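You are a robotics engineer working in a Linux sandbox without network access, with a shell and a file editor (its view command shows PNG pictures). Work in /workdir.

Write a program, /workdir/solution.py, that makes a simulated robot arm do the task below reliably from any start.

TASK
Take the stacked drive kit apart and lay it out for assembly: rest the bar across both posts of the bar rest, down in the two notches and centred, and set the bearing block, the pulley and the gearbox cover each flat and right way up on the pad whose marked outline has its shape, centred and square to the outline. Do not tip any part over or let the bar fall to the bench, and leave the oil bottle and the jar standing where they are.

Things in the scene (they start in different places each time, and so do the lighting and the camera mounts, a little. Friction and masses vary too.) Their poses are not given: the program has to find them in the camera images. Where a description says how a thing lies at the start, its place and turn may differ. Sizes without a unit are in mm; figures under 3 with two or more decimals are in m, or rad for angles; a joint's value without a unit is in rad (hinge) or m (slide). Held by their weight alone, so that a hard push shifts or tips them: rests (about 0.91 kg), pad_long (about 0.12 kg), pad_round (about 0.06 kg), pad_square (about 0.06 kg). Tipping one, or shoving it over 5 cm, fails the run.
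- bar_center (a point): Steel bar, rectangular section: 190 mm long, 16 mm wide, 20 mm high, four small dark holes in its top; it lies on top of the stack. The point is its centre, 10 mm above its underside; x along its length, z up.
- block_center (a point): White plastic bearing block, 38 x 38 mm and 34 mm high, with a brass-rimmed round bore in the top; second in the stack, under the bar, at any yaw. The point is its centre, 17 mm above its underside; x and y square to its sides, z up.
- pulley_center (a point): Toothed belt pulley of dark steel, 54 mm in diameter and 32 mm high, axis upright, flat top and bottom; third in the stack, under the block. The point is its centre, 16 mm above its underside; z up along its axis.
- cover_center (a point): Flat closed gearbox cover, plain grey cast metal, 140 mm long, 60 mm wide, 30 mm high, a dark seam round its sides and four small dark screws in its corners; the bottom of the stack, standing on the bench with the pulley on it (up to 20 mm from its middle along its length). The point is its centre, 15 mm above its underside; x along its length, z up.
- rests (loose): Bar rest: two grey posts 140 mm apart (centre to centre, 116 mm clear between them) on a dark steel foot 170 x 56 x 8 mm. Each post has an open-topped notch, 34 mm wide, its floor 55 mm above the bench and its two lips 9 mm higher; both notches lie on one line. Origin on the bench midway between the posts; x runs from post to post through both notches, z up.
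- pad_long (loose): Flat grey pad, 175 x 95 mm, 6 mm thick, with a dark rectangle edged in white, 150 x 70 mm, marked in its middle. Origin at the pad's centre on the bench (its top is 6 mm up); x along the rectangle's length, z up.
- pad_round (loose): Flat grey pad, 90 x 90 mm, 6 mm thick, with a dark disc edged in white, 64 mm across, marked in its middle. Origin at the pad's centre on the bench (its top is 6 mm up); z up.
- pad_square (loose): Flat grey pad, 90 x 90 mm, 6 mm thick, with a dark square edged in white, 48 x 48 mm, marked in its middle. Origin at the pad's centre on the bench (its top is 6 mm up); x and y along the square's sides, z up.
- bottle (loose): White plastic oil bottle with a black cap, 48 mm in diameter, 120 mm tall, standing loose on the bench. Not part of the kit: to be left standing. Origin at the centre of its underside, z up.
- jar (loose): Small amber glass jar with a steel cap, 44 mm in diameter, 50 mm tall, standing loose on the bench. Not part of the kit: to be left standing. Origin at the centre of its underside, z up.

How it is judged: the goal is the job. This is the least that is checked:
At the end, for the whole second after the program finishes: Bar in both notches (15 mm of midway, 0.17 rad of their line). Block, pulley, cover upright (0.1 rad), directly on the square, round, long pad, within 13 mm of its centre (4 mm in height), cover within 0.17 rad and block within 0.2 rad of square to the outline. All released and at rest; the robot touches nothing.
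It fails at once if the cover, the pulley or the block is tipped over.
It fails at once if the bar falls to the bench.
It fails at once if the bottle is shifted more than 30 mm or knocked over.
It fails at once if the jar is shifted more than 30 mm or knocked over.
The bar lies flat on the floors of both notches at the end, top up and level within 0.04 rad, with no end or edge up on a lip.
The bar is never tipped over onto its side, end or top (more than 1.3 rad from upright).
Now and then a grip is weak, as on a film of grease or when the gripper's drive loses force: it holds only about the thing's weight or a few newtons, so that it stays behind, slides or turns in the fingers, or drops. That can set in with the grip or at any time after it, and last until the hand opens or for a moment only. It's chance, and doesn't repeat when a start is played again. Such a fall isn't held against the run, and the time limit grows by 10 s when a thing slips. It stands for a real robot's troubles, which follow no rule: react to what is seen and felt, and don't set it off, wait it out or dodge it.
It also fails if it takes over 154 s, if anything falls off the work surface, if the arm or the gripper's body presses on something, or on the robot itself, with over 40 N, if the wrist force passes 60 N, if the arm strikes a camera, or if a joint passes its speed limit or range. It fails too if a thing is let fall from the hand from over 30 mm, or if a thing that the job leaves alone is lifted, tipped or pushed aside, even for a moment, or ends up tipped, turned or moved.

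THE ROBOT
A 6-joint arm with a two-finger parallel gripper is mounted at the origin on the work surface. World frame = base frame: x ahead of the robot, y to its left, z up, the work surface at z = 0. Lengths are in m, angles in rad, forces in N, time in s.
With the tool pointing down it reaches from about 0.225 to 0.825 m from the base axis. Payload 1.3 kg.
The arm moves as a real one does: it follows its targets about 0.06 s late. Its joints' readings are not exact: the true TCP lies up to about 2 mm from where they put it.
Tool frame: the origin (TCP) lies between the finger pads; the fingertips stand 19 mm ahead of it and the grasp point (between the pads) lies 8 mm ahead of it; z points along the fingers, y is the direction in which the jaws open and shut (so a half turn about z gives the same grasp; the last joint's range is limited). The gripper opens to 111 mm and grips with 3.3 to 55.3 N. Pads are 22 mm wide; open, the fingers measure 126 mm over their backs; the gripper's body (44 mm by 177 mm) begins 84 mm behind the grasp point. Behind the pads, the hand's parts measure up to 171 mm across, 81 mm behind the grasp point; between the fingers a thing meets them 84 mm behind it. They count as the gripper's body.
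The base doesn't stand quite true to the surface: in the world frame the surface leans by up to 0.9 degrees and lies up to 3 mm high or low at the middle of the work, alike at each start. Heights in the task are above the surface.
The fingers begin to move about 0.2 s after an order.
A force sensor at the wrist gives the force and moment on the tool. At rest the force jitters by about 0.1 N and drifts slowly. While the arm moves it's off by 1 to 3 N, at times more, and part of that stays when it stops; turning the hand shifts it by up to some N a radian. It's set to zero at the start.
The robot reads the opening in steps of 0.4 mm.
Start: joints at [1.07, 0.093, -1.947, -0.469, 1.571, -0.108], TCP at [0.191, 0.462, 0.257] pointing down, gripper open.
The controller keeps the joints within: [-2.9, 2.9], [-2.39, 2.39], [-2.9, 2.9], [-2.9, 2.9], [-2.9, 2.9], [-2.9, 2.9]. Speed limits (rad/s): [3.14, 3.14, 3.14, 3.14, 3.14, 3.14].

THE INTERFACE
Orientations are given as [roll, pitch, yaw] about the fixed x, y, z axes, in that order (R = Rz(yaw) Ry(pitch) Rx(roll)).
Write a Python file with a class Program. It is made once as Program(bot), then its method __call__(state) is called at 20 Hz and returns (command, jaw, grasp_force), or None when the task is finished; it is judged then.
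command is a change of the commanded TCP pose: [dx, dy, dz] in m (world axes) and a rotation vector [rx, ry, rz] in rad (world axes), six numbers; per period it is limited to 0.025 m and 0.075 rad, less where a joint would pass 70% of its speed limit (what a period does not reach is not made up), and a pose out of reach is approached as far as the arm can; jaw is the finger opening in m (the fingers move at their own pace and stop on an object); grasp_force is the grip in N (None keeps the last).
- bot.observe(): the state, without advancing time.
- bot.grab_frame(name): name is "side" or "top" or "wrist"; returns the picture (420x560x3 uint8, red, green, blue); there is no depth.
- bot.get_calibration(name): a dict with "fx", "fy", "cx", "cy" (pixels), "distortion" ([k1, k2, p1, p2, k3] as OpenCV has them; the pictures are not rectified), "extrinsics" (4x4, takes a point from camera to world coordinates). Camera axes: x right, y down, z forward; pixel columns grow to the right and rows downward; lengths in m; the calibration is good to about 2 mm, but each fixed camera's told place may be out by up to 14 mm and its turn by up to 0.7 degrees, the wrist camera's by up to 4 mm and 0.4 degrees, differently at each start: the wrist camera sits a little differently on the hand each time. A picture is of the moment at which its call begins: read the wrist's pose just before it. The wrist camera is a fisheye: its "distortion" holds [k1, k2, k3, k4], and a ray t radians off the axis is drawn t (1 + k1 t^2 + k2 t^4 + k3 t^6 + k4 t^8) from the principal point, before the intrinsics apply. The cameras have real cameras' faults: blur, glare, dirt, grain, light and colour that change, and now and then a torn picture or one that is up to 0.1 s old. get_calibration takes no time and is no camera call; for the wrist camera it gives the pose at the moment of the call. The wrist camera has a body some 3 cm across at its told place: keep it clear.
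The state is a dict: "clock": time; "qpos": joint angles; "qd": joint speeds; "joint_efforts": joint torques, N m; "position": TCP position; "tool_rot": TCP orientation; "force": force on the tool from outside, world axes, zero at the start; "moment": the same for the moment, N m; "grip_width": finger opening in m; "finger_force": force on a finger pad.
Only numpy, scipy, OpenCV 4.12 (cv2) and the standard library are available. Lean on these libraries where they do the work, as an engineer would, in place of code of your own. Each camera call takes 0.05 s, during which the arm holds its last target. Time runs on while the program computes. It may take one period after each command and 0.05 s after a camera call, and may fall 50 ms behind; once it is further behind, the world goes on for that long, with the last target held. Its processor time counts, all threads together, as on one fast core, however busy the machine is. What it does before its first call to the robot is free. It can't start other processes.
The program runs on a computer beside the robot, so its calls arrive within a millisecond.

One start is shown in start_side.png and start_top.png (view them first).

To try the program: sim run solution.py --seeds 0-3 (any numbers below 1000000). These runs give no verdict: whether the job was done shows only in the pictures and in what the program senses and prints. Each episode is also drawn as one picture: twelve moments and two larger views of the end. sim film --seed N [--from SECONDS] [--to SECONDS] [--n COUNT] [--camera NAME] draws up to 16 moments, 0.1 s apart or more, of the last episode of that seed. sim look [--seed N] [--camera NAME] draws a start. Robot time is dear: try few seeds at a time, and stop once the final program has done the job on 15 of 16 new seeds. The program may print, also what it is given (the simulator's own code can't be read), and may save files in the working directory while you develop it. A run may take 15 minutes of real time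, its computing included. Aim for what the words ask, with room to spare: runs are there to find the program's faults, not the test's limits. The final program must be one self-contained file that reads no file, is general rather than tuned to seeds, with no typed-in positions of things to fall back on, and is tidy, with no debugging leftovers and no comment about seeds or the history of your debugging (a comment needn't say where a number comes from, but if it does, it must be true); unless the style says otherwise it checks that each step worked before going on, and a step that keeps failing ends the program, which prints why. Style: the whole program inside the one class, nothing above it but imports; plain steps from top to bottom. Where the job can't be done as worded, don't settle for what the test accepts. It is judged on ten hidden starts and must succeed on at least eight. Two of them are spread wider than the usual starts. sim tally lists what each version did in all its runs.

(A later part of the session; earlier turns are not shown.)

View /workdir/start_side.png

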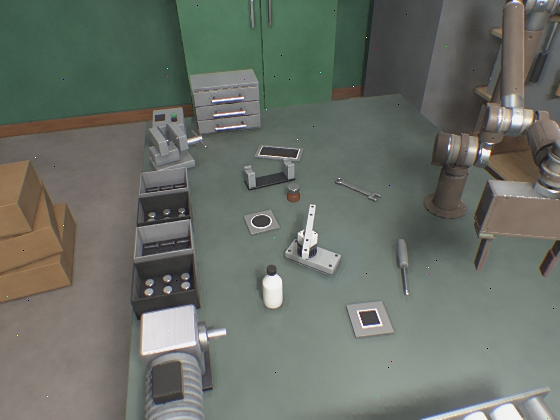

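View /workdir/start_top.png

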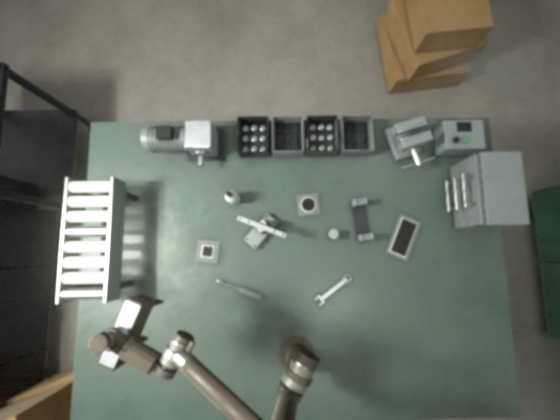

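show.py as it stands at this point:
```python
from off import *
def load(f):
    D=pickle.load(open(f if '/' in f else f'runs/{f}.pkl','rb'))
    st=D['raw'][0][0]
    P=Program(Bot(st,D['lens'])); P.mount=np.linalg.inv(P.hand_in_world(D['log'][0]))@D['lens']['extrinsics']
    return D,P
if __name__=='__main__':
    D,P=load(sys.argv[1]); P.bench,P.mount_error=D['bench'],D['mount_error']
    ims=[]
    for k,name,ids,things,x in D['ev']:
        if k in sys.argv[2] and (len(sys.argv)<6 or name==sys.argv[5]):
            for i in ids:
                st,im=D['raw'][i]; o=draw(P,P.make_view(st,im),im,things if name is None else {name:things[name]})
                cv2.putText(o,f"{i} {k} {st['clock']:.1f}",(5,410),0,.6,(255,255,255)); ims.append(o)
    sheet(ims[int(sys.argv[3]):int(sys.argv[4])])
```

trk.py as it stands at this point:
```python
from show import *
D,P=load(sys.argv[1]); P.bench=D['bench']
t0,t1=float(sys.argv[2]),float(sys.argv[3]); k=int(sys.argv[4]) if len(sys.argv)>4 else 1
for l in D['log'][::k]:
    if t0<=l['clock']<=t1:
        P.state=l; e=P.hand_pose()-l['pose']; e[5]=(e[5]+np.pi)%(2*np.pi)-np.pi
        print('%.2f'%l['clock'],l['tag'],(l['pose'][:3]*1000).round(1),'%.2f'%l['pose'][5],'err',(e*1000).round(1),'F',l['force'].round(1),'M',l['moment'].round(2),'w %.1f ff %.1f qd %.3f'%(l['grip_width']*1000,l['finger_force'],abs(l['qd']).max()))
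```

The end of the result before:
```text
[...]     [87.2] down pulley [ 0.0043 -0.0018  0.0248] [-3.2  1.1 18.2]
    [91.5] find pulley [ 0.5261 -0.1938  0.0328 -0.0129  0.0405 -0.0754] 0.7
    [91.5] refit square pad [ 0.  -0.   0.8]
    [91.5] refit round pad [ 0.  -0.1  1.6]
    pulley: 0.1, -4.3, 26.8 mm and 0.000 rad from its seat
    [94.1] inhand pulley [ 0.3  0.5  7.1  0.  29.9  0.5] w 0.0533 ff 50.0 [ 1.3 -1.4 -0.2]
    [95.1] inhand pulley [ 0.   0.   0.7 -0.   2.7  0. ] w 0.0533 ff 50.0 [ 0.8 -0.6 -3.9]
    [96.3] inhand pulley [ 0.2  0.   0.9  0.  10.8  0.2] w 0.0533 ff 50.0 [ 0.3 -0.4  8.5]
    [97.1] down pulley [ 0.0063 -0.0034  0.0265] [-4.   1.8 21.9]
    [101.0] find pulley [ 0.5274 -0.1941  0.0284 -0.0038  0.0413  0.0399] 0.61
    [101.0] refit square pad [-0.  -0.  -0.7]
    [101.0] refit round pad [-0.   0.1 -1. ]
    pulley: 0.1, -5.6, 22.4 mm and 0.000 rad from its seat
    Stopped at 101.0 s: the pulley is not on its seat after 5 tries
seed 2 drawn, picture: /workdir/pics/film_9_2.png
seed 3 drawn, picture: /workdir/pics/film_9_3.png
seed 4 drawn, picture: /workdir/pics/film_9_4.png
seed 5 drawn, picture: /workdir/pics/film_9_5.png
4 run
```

```bash
cd /workdir; python3 show.py 02a8eb2e scene 0 9; cp m.png m2.png; python3 show.py 048718a9 find,hand 0 12 pulley; python3 trk.py 048718a9 55.8 61.5 2 | cut -c1-170;  python3 trk.py 048718a9 66 73 2 | cut -c1-170
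```

View /workdir/m2.png

View /workdir/m.png

```text
55.86  [ 682.3 -174.5   62. ] -0.41 err [ -0.5  -2.9   3.2 -11.6  -9.3  -8.1] F [-1.2 -0.1  0.3] M [-0.03  0.02  0.  ] w 79.9 ff 0.0 qd 0.128
55.96  [ 682.3 -174.5   57.4] -0.41 err [  0.1   0.5   2.  -10.3  -8.5  -4.5] F [-1.7  0.1 -0.8] M [-0.    0.02 -0.  ] w 79.9 ff 0.0 qd 0.092
56.06  [ 682.3 -174.5   55.2] -0.41 err [ 1.   4.5  0.4 -8.2 -7.9  0.8] F [-1.3 -0.6 -1.9] M [ 0.    0.02 -0.02] w 79.9 ff 0.0 qd 0.055
56.16  [ 682.3 -174.5   55. ] -0.41 err [ 2.2  7.7 -0.3 -2.  -8.   8.2] F [ 0.5  1.4 -0.2] M [ 0.12 -0.04 -0.01] w 79.9 ff 0.0 qd 0.288
56.26  [ 682.3 -174.5   55. ] -0.41 err [ 0.8  2.7 -0.1 -7.1 -9.5  6. ] F [-0.6 -0.1 -1.4] M [-0.02  0.02  0.  ] w 79.9 ff 0.0 qd 0.090
56.36  [ 682.3 -174.5   55. ] -0.41 err [ -0.9  -1.6  -0.7 -14.   -8.5   2.9] F [-0.4 -1.  -0.8] M [-0.03  0.02 -0.01] w 76.4 ff 0.0 qd 0.034
56.46  [ 682.3 -174.5   55. ] -0.41 err [ -1.3  -3.2  -0.6 -14.4  -8.9   0. ] F [-0.9  0.1 -1.2] M [-0.02  0.   -0.01] w 62.9 ff 0.0 qd 0.044
56.56  [ 682.3 -174.5   55. ] -0.41 err [-0.7 -1.2 -0.7 -7.1 -8.1 -2.6] F [-0.9 -0.3 -1.1] M [-0.05 -0.   -0.02] w 53.3 ff 50.0 qd 0.073
56.66  [ 682.3 -174.5   55. ] -0.41 err [ -0.7  -1.1  -0.6 -11.2  -8.7  -2.6] F [-0.7 -0.5 -0.8] M [-0.04 -0.01 -0.01] w 53.3 ff 50.0 qd 0.010
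56.76 slip [ 682.3 -174.5   55. ] -0.41 err [ -0.7  -1.1  -0.6 -10.3  -8.6  -3.2] F [-1.  -0.7 -0.6] M [-0.01  0.04 -0.  ] w 53.7 ff 9.0 qd 0.006
56.86 slip [ 682.3 -174.5   55. ] -0.41 err [ -0.7  -1.1  -0.6 -11.   -8.5  -3.5] F [-0.4 -0.7 -0.7] M [-0.04 -0.04 -0.01] w 53.7 ff 8.0 qd 0.010
57.01  [ 682.3 -174.5   57.4] -0.41 err [ -0.8  -1.   -3.  -12.7  -6.6  -3.2] F [-0.6 -0.8 -0.7] M [-0.03 -0.03 -0.01] w 53.7 ff 8.0 qd 0.052
57.11  [ 682.3 -174.5   63. ] -0.41 err [ -1.   -0.6  -8.5 -13.5  -1.7  -2.7] F [-0.  -0.7 -0.5] M [-0.08 -0.07  0.  ] w 53.7 ff 8.0 qd 0.117
57.21  [ 682.3 -174.5   69.4] -0.41 err [ -2.1   0.5 -12.4 -13.5   5.9  -2. ] F [-1.4 -0.5 -3.1] M [-0.01  0.06 -0.01] w 53.7 ff 8.0 qd 0.131
57.31  [ 682.3 -174.5   72.6] -0.41 err [  0.5  -0.2  -6.7 -12.9  -2.3  -1.7] F [ 0.1 -1.  -1.3] M [-0.04  0.02  0.  ] w 53.7 ff 8.0 qd 0.092
57.41 slip [ 682.3 -174.5   73. ] -0.41 err [  1.3  -0.5  -2.3 -12.9  -7.1  -1.5] F [-0.6 -0.4 -1.2] M [-0.04  0.03  0.  ] w 53.7 ff 8.0 qd 0.039
57.51 slip [ 682.3 -174.5   73. ] -0.41 err [  1.7  -0.6   0.2 -13.3 -10.6  -0.4] F [-1.1  0.2 -0.5] M [-0.03  0.04  0.  ] w 53.7 ff 8.0 qd 0.036
57.61 slip [ 682.3 -174.5   73. ] -0.41 err [  1.5  -0.5   1.8 -12.9 -12.6   0.1] F [-0.3 -0.3 -1.1] M [-0.06 -0.07 -0.  ] w 53.7 ff 8.0 qd 0.047
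57.71 slip [ 682.3 -174.5   73. ] -0.41 err [  0.5  -0.1   1.9 -12.6 -12.8   0.5] F [-0.4 -0.2 -0.6] M [-0.05 -0.08 -0.01] w 53.7 ff 8.0 qd 0.028
57.81 slip [ 682.3 -174.5   73. ] -0.41 err [  0.3   0.1   1.8 -12.9 -12.9   1. ] F [-0.5 -0.4  0.2] M [-0.07 -0.05 -0.01] w 53.7 ff 8.0 qd 0.005
57.96 down [ 682.3 -174.5   73.4] -0.41 err [  0.1   0.2   1.2 -12.5 -12.4   1.2] F [-0.6 -0.5  0.2] M [-0.08 -0.02 -0.01] w 53.7 ff 8.0 qd 0.004
58.06 down [ 682.3 -174.5   74.2] -0.41 err [  0.1   0.2   0.3 -12.3 -12.2   1.2] F [-0.9 -0.6  0. ] M [-0.1  -0.01 -0.02] w 53.7 ff 8.0 qd 0.004
58.16 down [ 682.3 -174.5   75. ] -0.41 err [ -0.1   0.2  -0.5 -11.3 -11.    1.1] F [-0.6 -0.5  0. ] M [-0.08 -0.06 -0.  ] w 53.7 ff 8.0 qd 0.039
58.26 down [ 682.3 -174.5   75. ] -0.41 err [-0.5  0.4 -0.8 -9.9 -8.6  0.6] F [-0.3 -0.7 -0.2] M [-0.05 -0.1  -0.02] w 53.7 ff 8.0 qd 0.015
58.36 down [ 682.3 -174.5   74.9] -0.41 err [ -0.9   0.5  -1.  -10.   -6.9   0.6] F [-0.8 -0.4  0.1] M [-0.04 -0.04 -0.02] w 53.7 ff 8.0 qd 0.012
58.46 down [ 682.3 -174.5   74.1] -0.41 err [ -1.    0.5  -0.3 -10.1  -6.5   0.7] F [-0.4 -0.5 -0.1] M [-0.06 -0.07  0.  ] w 53.7 ff 8.0 qd 0.004
58.56 down [ 682.3 -174.5   72.8] -0.41 err [ -0.8   0.5   1.1 -10.1  -6.2   0.7] F [-1.1 -0.1 -0.9] M [-0.02  0.07 -0.  ] w 53.7 ff 8.0 qd 0.011
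58.66 down [ 682.3 -174.5   71.3] -0.41 err [-0.3  0.3  3.  -7.9 -7.1  0.3] F [-1.   0.3 -1.2] M [-0.01  0.07  0.  ] w 53.7 ff 8.0 qd 0.021
58.76 down [ 682.3 -174.5   69.8] -0.41 err [  1.1  -0.2   4.8  -6.3 -12.1  -0.1] F [-1.6  0.2  0.2] M [0.02 0.1  0.  ] w 53.7 ff 8.0 qd 0.067
58.86 down [ 682.3 -174.5   68.3] -0.41 err [  1.8  -0.5   5.2  -5.2 -14.9  -0.4] F [-1.1  0.5 -0.2] M [-0.    0.05 -0.02] w 53.7 ff 8.0 qd 0.053
58.96 down [ 682.3 -174.5   66.8] -0.41 err [  2.5  -0.8   5.6  -4.9 -17.7  -0.5] F [-1.3  0.1 -0.3] M [0.   0.07 0.01] w 53.7 ff 8.0 qd 0.069
59.06 down [ 682.3 -174.5   65.3] -0.41 err [  1.8  -0.6   5.2  -4.8 -18.2  -0.5] F [-0.2 -0.   0. ] M [ 0.02 -0.05 -0.  ] w 53.7 ff 8.0 qd 0.066
59.16 down [ 682.3 -174.5   63.8] -0.41 err [ -0.1   0.2   3.   -5.2 -13.3  -0.3] F [-0.8  0.8 -0.3] M [ 0.12 -0.04 -0.01] w 53.7 ff 8.0 qd 0.037
59.26 down [ 682.3 -174.5   62.3] -0.41 err [ -0.5   0.    1.9  -6.7 -11.3  -0.3] F [-0.5  0.9  0.6] M [ 0.16 -0.05 -0.01] w 53.7 ff 8.0 qd 0.041
59.36 down [ 682.3 -174.5   60.8] -0.41 err [-0.9 -0.1  0.5 -8.1 -8.2 -0.3] F [-0.7  0.1  0.2] M [ 0.16 -0.06 -0.01] w 53.7 ff 8.0 qd 0.044
59.46 down [ 682.3 -174.5   59.3] -0.41 err [-1.2 -0.2 -0.4 -9.  -6.2 -0.6] F [-0.1  0.4  0.2] M [ 0.18 -0.06  0.  ] w 53.7 ff 8.0 qd 0.038
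59.56 down [ 682.3 -174.5   57.8] -0.41 err [ -1.4  -0.3  -1.2 -10.   -4.3  -1.1] F [-0.7  0.2  0.3] M [ 0.17 -0.07 -0.01] w 53.7 ff 8.0 qd 0.034
59.66 down [ 682.3 -174.5   56.3] -0.41 err [ -1.3  -0.4  -1.5 -10.5  -3.4  -1.6] F [-0.4 -0.1 -0.1] M [ 0.19 -0.02  0.01] w 53.7 ff 8.0 qd 0.033
59.76 down [ 682.3 -174.5   54.8] -0.41 err [ -0.4  -1.1  -0.8 -11.4  -5.4  -2.2] F [-0.7 -0.3 -0. ] M [ 0.13 -0.   -0.  ] w 53.7 ff 8.0 qd 0.033
59.86 down [ 682.3 -174.5   53.3] -0.41 err [  0.1  -1.4   0.1 -11.6  -7.5  -2.7] F [-0.8  0.   0.3] M [ 0.12  0.01 -0.01] w 53.7 ff 8.0 qd 0.039
59.96 down [ 682.3 -174.5   51.8] -0.41 err [  0.7  -1.7   1.2 -11.6 -10.1  -3.1] F [-0.8  0.1 -0.1] M [ 0.1   0.04 -0.  ] w 53.7 ff 8.0 qd 0.044
60.06 down [ 682.3 -174.5   50.3] -0.41 err [  1.3  -1.9   2.3 -11.6 -13.1  -3.5] F [-1.4  0.3 -0.3] M [ 0.1   0.04 -0.01] w 53.7 ff 8.0 qd 0.042
60.16 down [ 682.3 -174.5   49.4] -0.41 err [  1.6  -2.    3.1 -12.7 -16.3  -3.5] F [-1.  -0.6  0.1] M [-0.03 -0.04 -0.02] w 53.7 ff 8.0 qd 0.051
60.26 down [ 682.3 -174.5   49. ] -0.41 err [  0.2  -1.3   2.  -12.5 -14.1  -3.4] F [-1.3 -1.1 -0.3] M [-0.02 -0.01 -0.01] w 53.7 ff 8.0 qd 0.047
60.36  [ 682.3 -174.5   49. ] -0.41 err [ -0.2  -0.9   1.6 -12.5 -13.5  -3.1] F [-1.1 -1.1  0.3] M [-0.01 -0.01 -0.  ] w 53.7 ff 7.9 qd 0.025
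60.46  [ 682.3 -174.5   49. ] -0.41 err [ -0.   -0.9   1.5 -10.8 -13.6  -3.1] F [-1.3 -0.5  2.1] M [ 0.06  0.04 -0.01] w 54.0 ff 8.3 qd 0.019
60.56  [ 682.3 -174.5   49. ] -0.41 err [ -1.   -4.8   2.2 -27.6 -16.    9.2] F [-2.5 -2.3  3.6] M [-0.38  0.3   0.01] w 63.7 ff 1.7 qd 0.065
60.66  [ 682.3 -174.5   49. ] -0.41 err [ -1.7  -8.2   2.1 -22.1 -15.8  -1.9] F [-3.3 -3.2  5.6] M [-0.23  0.48  0.08] w 76.8 ff 3.1 qd 0.176
60.76  [ 682.3 -174.5   49. ] -0.41 err [ -0.1  -2.8   1.7 -13.1 -15.  -14. ] F [-1.1 -2.4  6.7] M [-0.02  0.04 -0.02] w 79.5 ff 3.5 qd 0.211
60.86  [ 682.3 -174.5   49. ] -0.41 err [  0.7  -0.1   1.7 -12.9 -15.1 -14. ] F [-1.1 -1.8  5.8] M [-0.06 -0.   -0.01] w 79.9 ff 3.3 qd 0.006
60.96  [ 682.3 -174.5   51. ] -0.41 err [  0.7  -0.1  -0.3 -12.3 -14.8 -14.5] F [-1.  -1.9  5.7] M [-0.07 -0.08 -0.05] w 79.9 ff 3.3 qd 0.020
61.06  [ 682.3 -174.5   58.5] -0.41 err [ -0.2   0.4  -7.9 -10.3  -9.  -14.7] F [ 1.4 -2.6  4.3] M [-0.14 -0.43 -0.1 ] w 79.9 ff 2.6 qd 0.193
61.16  [ 682.3 -174.5   71.2] -0.41 err [ -5.5   3.7 -19.9 -11.9  14.8  -6.4] F [-0.5 -0.6 -2.5] M [-0.02  0.08  0.  ] w 79.9 ff 0.0 qd 0.348
61.26  [ 682.3 -174.5   82.5] -0.41 err [ -2.5   5.1 -18.2 -11.5  12.6  -0.2] F [-0.3  0.5 -1.4] M [-0.03  0.02 -0.  ] w 79.9 ff 0.0 qd 0.245
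61.36  [ 682.3 -174.5   88. ] -0.41 err [ 2.7  6.6 -9.5 -8.6  1.6  7.8] F [-0.9 -0.1 -0.7] M [-0.03 -0.03  0.01] w 79.9 ff 0.0 qd 0.190
61.46  [ 682.3 -174.5   89. ] -0.41 err [ 1.9  2.7 -4.2 -9.6 -3.   6.3] F [-1.1 -0.9 -1.4] M [-0.01  0.04 -0.  ] w 79.9 ff 0.0 qd 0.098
66.01  [ 683.6 -160.2   55. ] -0.39 err [ -1.3  -3.8  -0.4 -14.7  -9.1  -2.1] F [-0.4 -0.3 -1.1] M [-0.04  0.02  0.01] w 62.9 ff 0.0 qd 0.038
66.11  [ 683.6 -160.2   55. ] -0.39 err [-0.5 -1.3 -0.3 -5.5 -8.8 -4.6] F [-0.8 -0.2 -1. ] M [-0.04  0.01 -0.02] w 53.3 ff 50.0 qd 0.078
66.21  [ 683.6 -160.2   55. ] -0.39 err [-0.4 -1.2 -0.2 -9.6 -9.4 -4.2] F [-0.5 -0.6 -0.5] M [-0.04 -0.02 -0.01] w 53.3 ff 50.0 qd 0.006
66.31 slip [ 683.6 -160.2   55. ] -0.39 err [ -0.4  -1.2  -0.2 -10.   -9.5  -4.2] F [-0.5 -0.5 -0.4] M [-0.03 -0.02 -0.01] w 53.3 ff 50.0 qd 0.005
66.41 slip [ 683.6 -160.2   55. ] -0.39 err [ -0.4  -1.2  -0.2 -10.4  -9.5  -4.2] F [-0.5 -0.6 -0.5] M [-0.04 -0.02 -0.03] w 53.3 ff 50.0 qd 0.002
66.56  [ 683.6 -160.2   57.4] -0.39 err [-0.6 -1.  -2.6 -9.6 -7.9 -5.2] F [-0.2 -0.6  0.2] M [-0.05 -0.11 -0.03] w 53.3 ff 50.0 qd 0.045
66.66  [ 683.6 -160.2   63. ] -0.39 err [-0.9 -0.6 -8.2 -8.  -2.4 -5.5] F [ 0.3 -0.8 -0.1] M [-0.08 -0.2  -0.02] w 53.3 ff 50.0 qd 0.135
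66.76  [ 683.6 -160.2   69.4] -0.39 err [ -3.6   1.5 -13.9 -10.2  11.1  -3.4] F [-1.3  0.6 -4.8] M [0.02 0.08 0.01] w 53.3 ff 50.0 qd 0.170
66.86  [ 683.6 -160.2   72.6] -0.39 err [ -1.2   3.  -10.8 -10.7   7.5   1.1] F [-1.4 -0.1 -3.6] M [ 0.   -0.   -0.02] w 53.3 ff 50.0 qd 0.128
66.96 slip [ 683.6 -160.2   73. ] -0.39 err [  3.1   4.6  -3.8 -10.2  -4.2   7.7] F [-0.6 -0.4 -2.9] M [-0.04 -0.08 -0.01] w 53.3 ff 50.0 qd 0.059
67.06 slip [ 683.6 -160.2   73. ] -0.39 err [ 3.2  5.2 -1.5 -9.1 -6.1 11.4] F [-0.5  0.7 -4.5] M [ 0.09 -0.    0.  ] w 53.3 ff 50.0 qd 0.072
67.16 slip [ 683.6 -160.2   73. ] -0.39 err [  1.6  -1.1   1.5 -12.8 -11.7   5.7] F [-0.9 -0.3 -3. ] M [-0.04  0.    0.02] w 53.3 ff 50.0 qd 0.076
67.26 slip [ 683.6 -160.2   73. ] -0.39 err [ -1.4  -5.6   0.9 -15.9 -10.2  -0.6] F [-0.5 -0.2 -3.9] M [-0.02  0.04 -0.02] w 53.3 ff 50.0 qd 0.053
67.36 slip [ 683.6 -160.2   73. ] -0.39 err [ -2.4  -7.9   0.4 -14.7  -9.3  -9.2] F [-0.5 -0.6 -3.9] M [-0.03  0.03 -0.02] w 53.3 ff 50.0 qd 0.048
67.46 slip [ 683.6 -160.2   73. ] -0.39 err [ -1.9  -6.3   0.7 -16.7 -10.1  -9.9] F [-1.2 -0.7 -4.6] M [-0.01  0.01 -0.02] w 53.3 ff 50.0 qd 0.204
67.56 slip [ 683.6 -160.2   73. ] -0.39 err [-0.   0.9  0.5 -4.1 -8.8 -5.4] F [-0.5  0.3 -4. ] M [ 0.09 -0.01 -0.02] w 53.3 ff 50.0 qd 0.102
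67.66 slip [ 683.6 -160.2   73. ] -0.39 err [  0.9   5.6   0.4 -12.8  -9.3   3.9] F [-0.5 -0.4 -4. ] M [-0.03  0.04 -0.  ] w 53.3 ff 50.0 qd 0.074
67.81 carry [ 683.4 -159.9   73. ] -0.39 err [  0.1   1.    0.7 -21.5 -10.5   4.5] F [-0.8 -1.7 -3.6] M [-0.22  0.03 -0.01] w 53.3 ff 50.0 qd 0.214
67.91 carry [ 681.2 -157.    73. ] -0.39 err [ 2.1 -3.   0.4 -6.3 -8.7 -1.5] F [-0.   1.  -4.1] M [ 0.    0.05 -0.01] w 53.3 ff 50.0 qd 0.192
68.01 carry [ 675.1 -149.1   73. ] -0.39 err [  4.1 -13.5   0.4 -19.8 -12.4  -8. ] F [-0.2 -2.  -3.1] M [-0.22 -0.02  0.01] w 53.3 ff 50.0 qd 0.300
68.11 carry [ 665.1 -136.1   73. ] -0.39 err [  5.6 -15.9  -0.8 -17.2  -9.6  -9.2] F [ 0.3 -0.1 -3.3] M [-0.03 -0.01  0.01] w 53.3 ff 50.0 qd 0.472
68.21 carry [ 653.1 -120.6   73. ] -0.39 err [  7.3 -14.8  -0.5 -10.1  -9.2  -7.8] F [ 1.3  0.2 -2.8] M [-0.02  0.01 -0.  ] w 53.3 ff 50.0 qd 0.541
68.31 carry [ 640.9 -104.8   73. ] -0.39 err [  7.9 -13.2  -0.2  -6.4  -9.1  -6.6] F [ 0.5 -0.9 -3.4] M [-0.03  0.02 -0.01] w 53.3 ff 50.0 qd 0.535
68.41 carry [629.2 -89.6  71.4] -0.39 err [  7.9 -11.1   1.5  -6.8  -9.7  -4. ] F [-2.   1.1 -4.5] M [ 0.    0.1  -0.02] w 53.3 ff 50.0 qd 0.494
68.51 carry [619.6 -77.2  63.3] -0.39 err [  8.4  -5.8   6.6  -5.7 -13.7   2.3] F [-0.2 -0.2 -2.9] M [-0.02  0.05 -0.  ] w 53.3 ff 50.0 qd 0.423
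68.61 carry [611.  -66.1  51.3] -0.39 err [  7.2  -4.6   9.2  -5.  -12.3   2.7] F [-1.4 -0.  -4.7] M [-0.    0.12 -0.04] w 53.3 ff 50.0 qd 0.433
68.71 carry [600.9 -53.   44.1] -0.39 err [  9.8  -9.8  10.7  -8.  -22.7  -1.5] F [-0.5  0.5 -2.6] M [-0.04 -0.03  0.  ] w 53.3 ff 50.0 qd 0.421
68.81 carry [588.9 -37.5  43. ] -0.39 err [  8.6 -14.2   2.4 -11.3 -12.9  -7.1] F [ 0.8  1.2 -5.4] M [-0.02  0.01 -0.01] w 53.3 ff 50.0 qd 0.486
68.91 carry [577.2 -22.2  45.1] -0.39 err [  7.3 -14.7  -1.5 -15.3  -9.1  -7.8] F [-0.6  1.  -3.3] M [-0.    0.07 -0.02] w 53.3 ff 50.0 qd 0.386
69.01 carry [565.4  -7.   47.5] -0.39 err [  9.1 -11.6  -0.2  -5.7 -11.6  -5.4] F [-0.3  0.2 -2.1] M [-0.03 -0.    0.  ] w 53.3 ff 50.0 qd 0.383
69.11 carry [553.5   8.4  49. ] -0.39 err [  9.1 -10.7   0.6 -13.5 -13.4  -0.8] F [-1.2  0.5 -3. ] M [-0.02  0.04 -0.  ] w 53.3 ff 50.0 qd 0.374
69.21 carry [541.3  24.2  49. ] -0.39 err [  9.7  -7.7   1.6  -5.6 -12.3   1.8] F [-1.   0.7 -3. ] M [-0.03  0.02 -0.01] w 53.3 ff 50.0 qd 0.378
69.31 carry [529.1  40.1  49. ] -0.39 err [  9.3  -8.1   1.3  -7.3 -11.6   1.2] F [-2.  -0.1 -3.2] M [-0.02  0.03 -0.02] w 53.3 ff 50.0 qd 0.354
69.41 carry [516.9  55.9  49. ] -0.38 err [  9.5  -8.5   1.5  -7.7 -12.4   0.4] F [-1.2  0.8 -5.2] M [-0.03  0.01 -0.01] w 53.3 ff 50.0 qd 0.332
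69.51 carry [504.7  71.7  49. ] -0.38 err [  9.5  -7.5   1.5  -3.5 -10.8   0.6] F [-1.9  0.5 -4.4] M [-0.01  0.02 -0.02] w 53.3 ff 50.0 qd 0.316
69.61 carry [492.4  87.6  49. ] -0.38 err [  9.5  -7.    1.6  -2.6 -10.4   1. ] F [-1.1  0.1 -3.1] M [0.   0.03 0.  ] w 53.3 ff 50.0 qd 0.324
69.71 carry [480.2 103.4  49. ] -0.38 err [  9.5  -7.1   1.7  -3.  -10.7   0.9] F [-0.8 -1.  -3.2] M [-0.02  0.02  0.  ] w 53.3 ff 50.0 qd 0.344
69.81 carry [468.6 118.5  49. ] -0.38 err [  9.   -6.3   1.7  -2.4 -10.2   1.2] F [-0.9  0.3 -2.5] M [-0.    0.02 -0.01] w 53.3 ff 50.0 qd 0.341
69.91 carry [459.3 130.6  49. ] -0.38 err [ 7.4 -4.   1.7 -1.8 -9.7  1.9] F [-1.2 -0.2 -4.8] M [ 0.06  0.06 -0.02] w 53.3 ff 50.0 qd 0.289
70.01 carry [454.1 137.3  49. ] -0.38 err [ 4.2 -1.6  1.4 -4.4 -9.8  2.1] F [-1.9  0.4 -3.6] M [0.06 0.08 0.01] w 53.3 ff 50.0 qd 0.162
70.11 carry [452.4 139.4  49. ] -0.38 err [ 1.7 -0.3  0.8 -7.2 -9.6  1.2] F [-1.4  0.4 -3.9] M [ 0.03  0.06 -0.  ] w 53.3 ff 50.0 qd 0.057
70.21 slip [452.3 139.6  49. ] -0.38 err [  0.8  -0.3   0.6  -8.8 -10.1  -0.2] F [-0.8  0.4 -3.6] M [ 0.    0.02 -0.02] w 53.3 ff 50.0 qd 0.019
70.31 slip [452.3 139.6  49. ] -0.38 err [ 0.1 -0.6  0.3 -9.7 -9.7 -0.9] F [-1.   0.3 -3.4] M [-0.    0.03  0.01] w 53.3 ff 50.0 qd 0.014
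70.46 down [452.3 139.6  47.2] -0.38 err [  0.1  -0.6   2.2  -9.1 -11.1  -1.5] F [-0.9 -0.1 -3.5] M [ 0.02  0.05 -0.  ] w 53.3 ff 50.0 qd 0.055
70.56 down [452.3 139.6  43. ] -0.38 err [  2.   -0.3   6.9  -4.9 -18.7  -1.7] F [-0.5  0.2 -2.2] M [-0.01 -0.04 -0.  ] w 53.3 ff 50.0 qd 0.168
70.66 down [452.3 139.6  38.4] -0.38 err [  0.4  -0.2   5.7  -6.7 -15.2  -1.3] F [-0.8 -1.2 -4.4] M [-0.01  0.03  0.  ] w 53.3 ff 50.0 qd 0.165
70.76 down [452.3 139.6  36.2] -0.38 err [ -0.9  -0.4   2.8  -9.2 -11.5  -1.1] F [-0.6 -0.1 -4.2] M [-0.    0.04 -0.01] w 53.3 ff 50.0 qd 0.099
70.86 down [452.3 139.6  36. ] -0.38 err [ -1.2  -0.5   0.6 -10.7  -9.2  -1.2] F [-0.5 -0.6 -3.4] M [-0.01  0.04 -0.01] w 53.3 ff 50.0 qd 0.037
70.96 down [452.3 139.6  36. ] -0.38 err [ -1.3  -0.6  -0.2 -11.5  -8.1  -1.2] F [-0.6 -0.6 -3. ] M [-0.01  0.01 -0.  ] w 53.3 ff 50.0 qd 0.014
71.06 down [452.3 139.6  35.6] -0.38 err [ -1.6  -0.6  -0.6 -12.4  -6.4  -1.1] F [-1.2 -0.4 -3.7] M [-0.03  0.05  0.01] w 53.3 ff 50.0 qd 0.027
71.16 down [452.3 139.6  34.5] -0.38 err [ -0.1  -0.4   0.1 -12.1  -7.4  -1.1] F [-0.6 -0.2 -3.3] M [ 0.   -0.01 -0.01] w 53.3 ff 50.0 qd 0.036
71.26 down [452.3 139.6  33. ] -0.38 err [  0.   -0.4   0.2 -12.4  -7.   -1.2] F [-1.  -0.1 -3.4] M [-0.01  0.03  0.  ] w 53.3 ff 50.0 qd 0.058
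71.36 down [452.3 139.6  31.5] -0.38 err [  0.7  -0.2   0.8 -11.   -9.1  -1.2] F [-1.1 -0.4 -3.2] M [-0.01  0.01 -0.01] w 53.3 ff 50.0 qd 0.062
71.46 down [452.3 139.6  30. ] -0.38 err [  1.2  -0.1   1.3  -9.9 -10.8  -1.1] F [-1.4  0.4 -3.6] M [-0.01  0.01 -0.02] w 53.3 ff 50.0 qd 0.069
71.56 down [452.3 139.6  28.5] -0.38 err [  2.1   0.    2.2  -7.8 -13.6   0.2] F [-1.3 -0.3 -2.4] M [ 0.01  0.1  -0.01] w 53.3 ff 50.0 qd 0.066
71.66 down [452.3 139.6  27. ] -0.38 err [  2.6   0.2   3.5  -4.9 -18.    3.9] F [-1.5 -0.4  2.8] M [-0.01  0.21 -0.  ] w 53.3 ff 50.0 qd 0.103
71.76  [452.3 139.6  27. ] -0.38 err [  2.4   0.1   3.5  -3.2 -20.5   2.4] F [0.6 0.4 3.9] M [ 0.06 -0.14 -0.02] w 53.3 ff 50.0 qd 0.092
71.86  [452.3 139.6  27. ] -0.38 err [  1.8  -0.1   3.5  -2.6 -20.3  -4.1] F [0.9 0.2 6. ] M [ 0.15 -0.22 -0.02] w 53.3 ff 50.0 qd 0.012
71.96  [452.3 139.6  27. ] -0.38 err [ -3.2  -1.2  -0.5 -12.2  -8.8  -3.1] F [-2.1  0.4 -1. ] M [-0.08  0.21 -0.02] w 63.3 ff 0.6 qd 0.091
72.06  [452.3 139.6  27. ] -0.38 err [ -1.8  -4.3  -0.  -22.7 -16.5  10.2] F [-2.8 -2.4  5.4] M [-0.25  0.36  0.07] w 76.4 ff 2.7 qd 0.261
72.16  [452.3 139.6  27. ] -0.38 err [ -0.1  -4.3  -0.4 -13.2  -8.9  -3.2] F [-1.9 -2.4  5.7] M [-0.05  0.27  0.01] w 79.5 ff 2.7 qd 0.142
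72.26  [452.3 139.6  27. ] -0.38 err [  0.6  -1.9  -0.2 -15.9 -11.6  -6. ] F [-0.9 -0.9  3.3] M [-0.04  0.02 -0.02] w 79.9 ff 1.9 qd 0.083
72.36  [452.3 139.6  29. ] -0.38 err [  0.1  -0.3  -2.3 -15.4 -10.5 -16.8] F [-0.2 -1.5  4.3] M [-0.12 -0.02 -0.07] w 79.9 ff 2.2 qd 0.101
72.46  [452.3 139.6  36.5] -0.38 err [ -2.8   0.4  -9.5 -18.8   1.6  -9.6] F [-0.3  0.3 -0.9] M [-0.01  0.04 -0.01] w 79.9 ff 0.0 qd 0.354
72.56  [452.3 139.6  49.2] -0.38 err [ -3.7   3.1 -12.8 -12.    8.   -3.8] F [-1.3  1.5 -1.4] M [-0.01  0.02 -0.  ] w 79.9 ff 0.0 qd 0.443
72.66  [452.3 139.6  60.5] -0.38 err [ -2.3   4.4 -10.9 -10.2   6.2   2.5] F [-1.1 -0.8 -0.4] M [-0.03  0.01 -0.  ] w 79.9 ff 0.0 qd 0.380
72.76  [452.3 139.6  66. ] -0.38 err [-2.   5.5 -7.  -6.6  5.9  9.1] F [-1.7 -0.3 -0.3] M [ 0.    0.02 -0.01] w 79.9 ff 0.0 qd 0.204
72.86  [452.3 139.6  67. ] -0.38 err [ -0.5   0.8  -3.6 -12.5  -1.    6.9] F [-1.6 -0.6 -0.6] M [-0.05 -0.   -0.  ] w 79.9 ff 0.0 qd 0.099
72.96  [452.3 139.6  69. ] -0.38 err [  0.1  -2.6  -4.  -17.7  -5.2   3.5] F [-0.5 -0.5 -1. ] M [-0.04  0.    0.01] w 79.9 ff 0.0 qd 0.071
```

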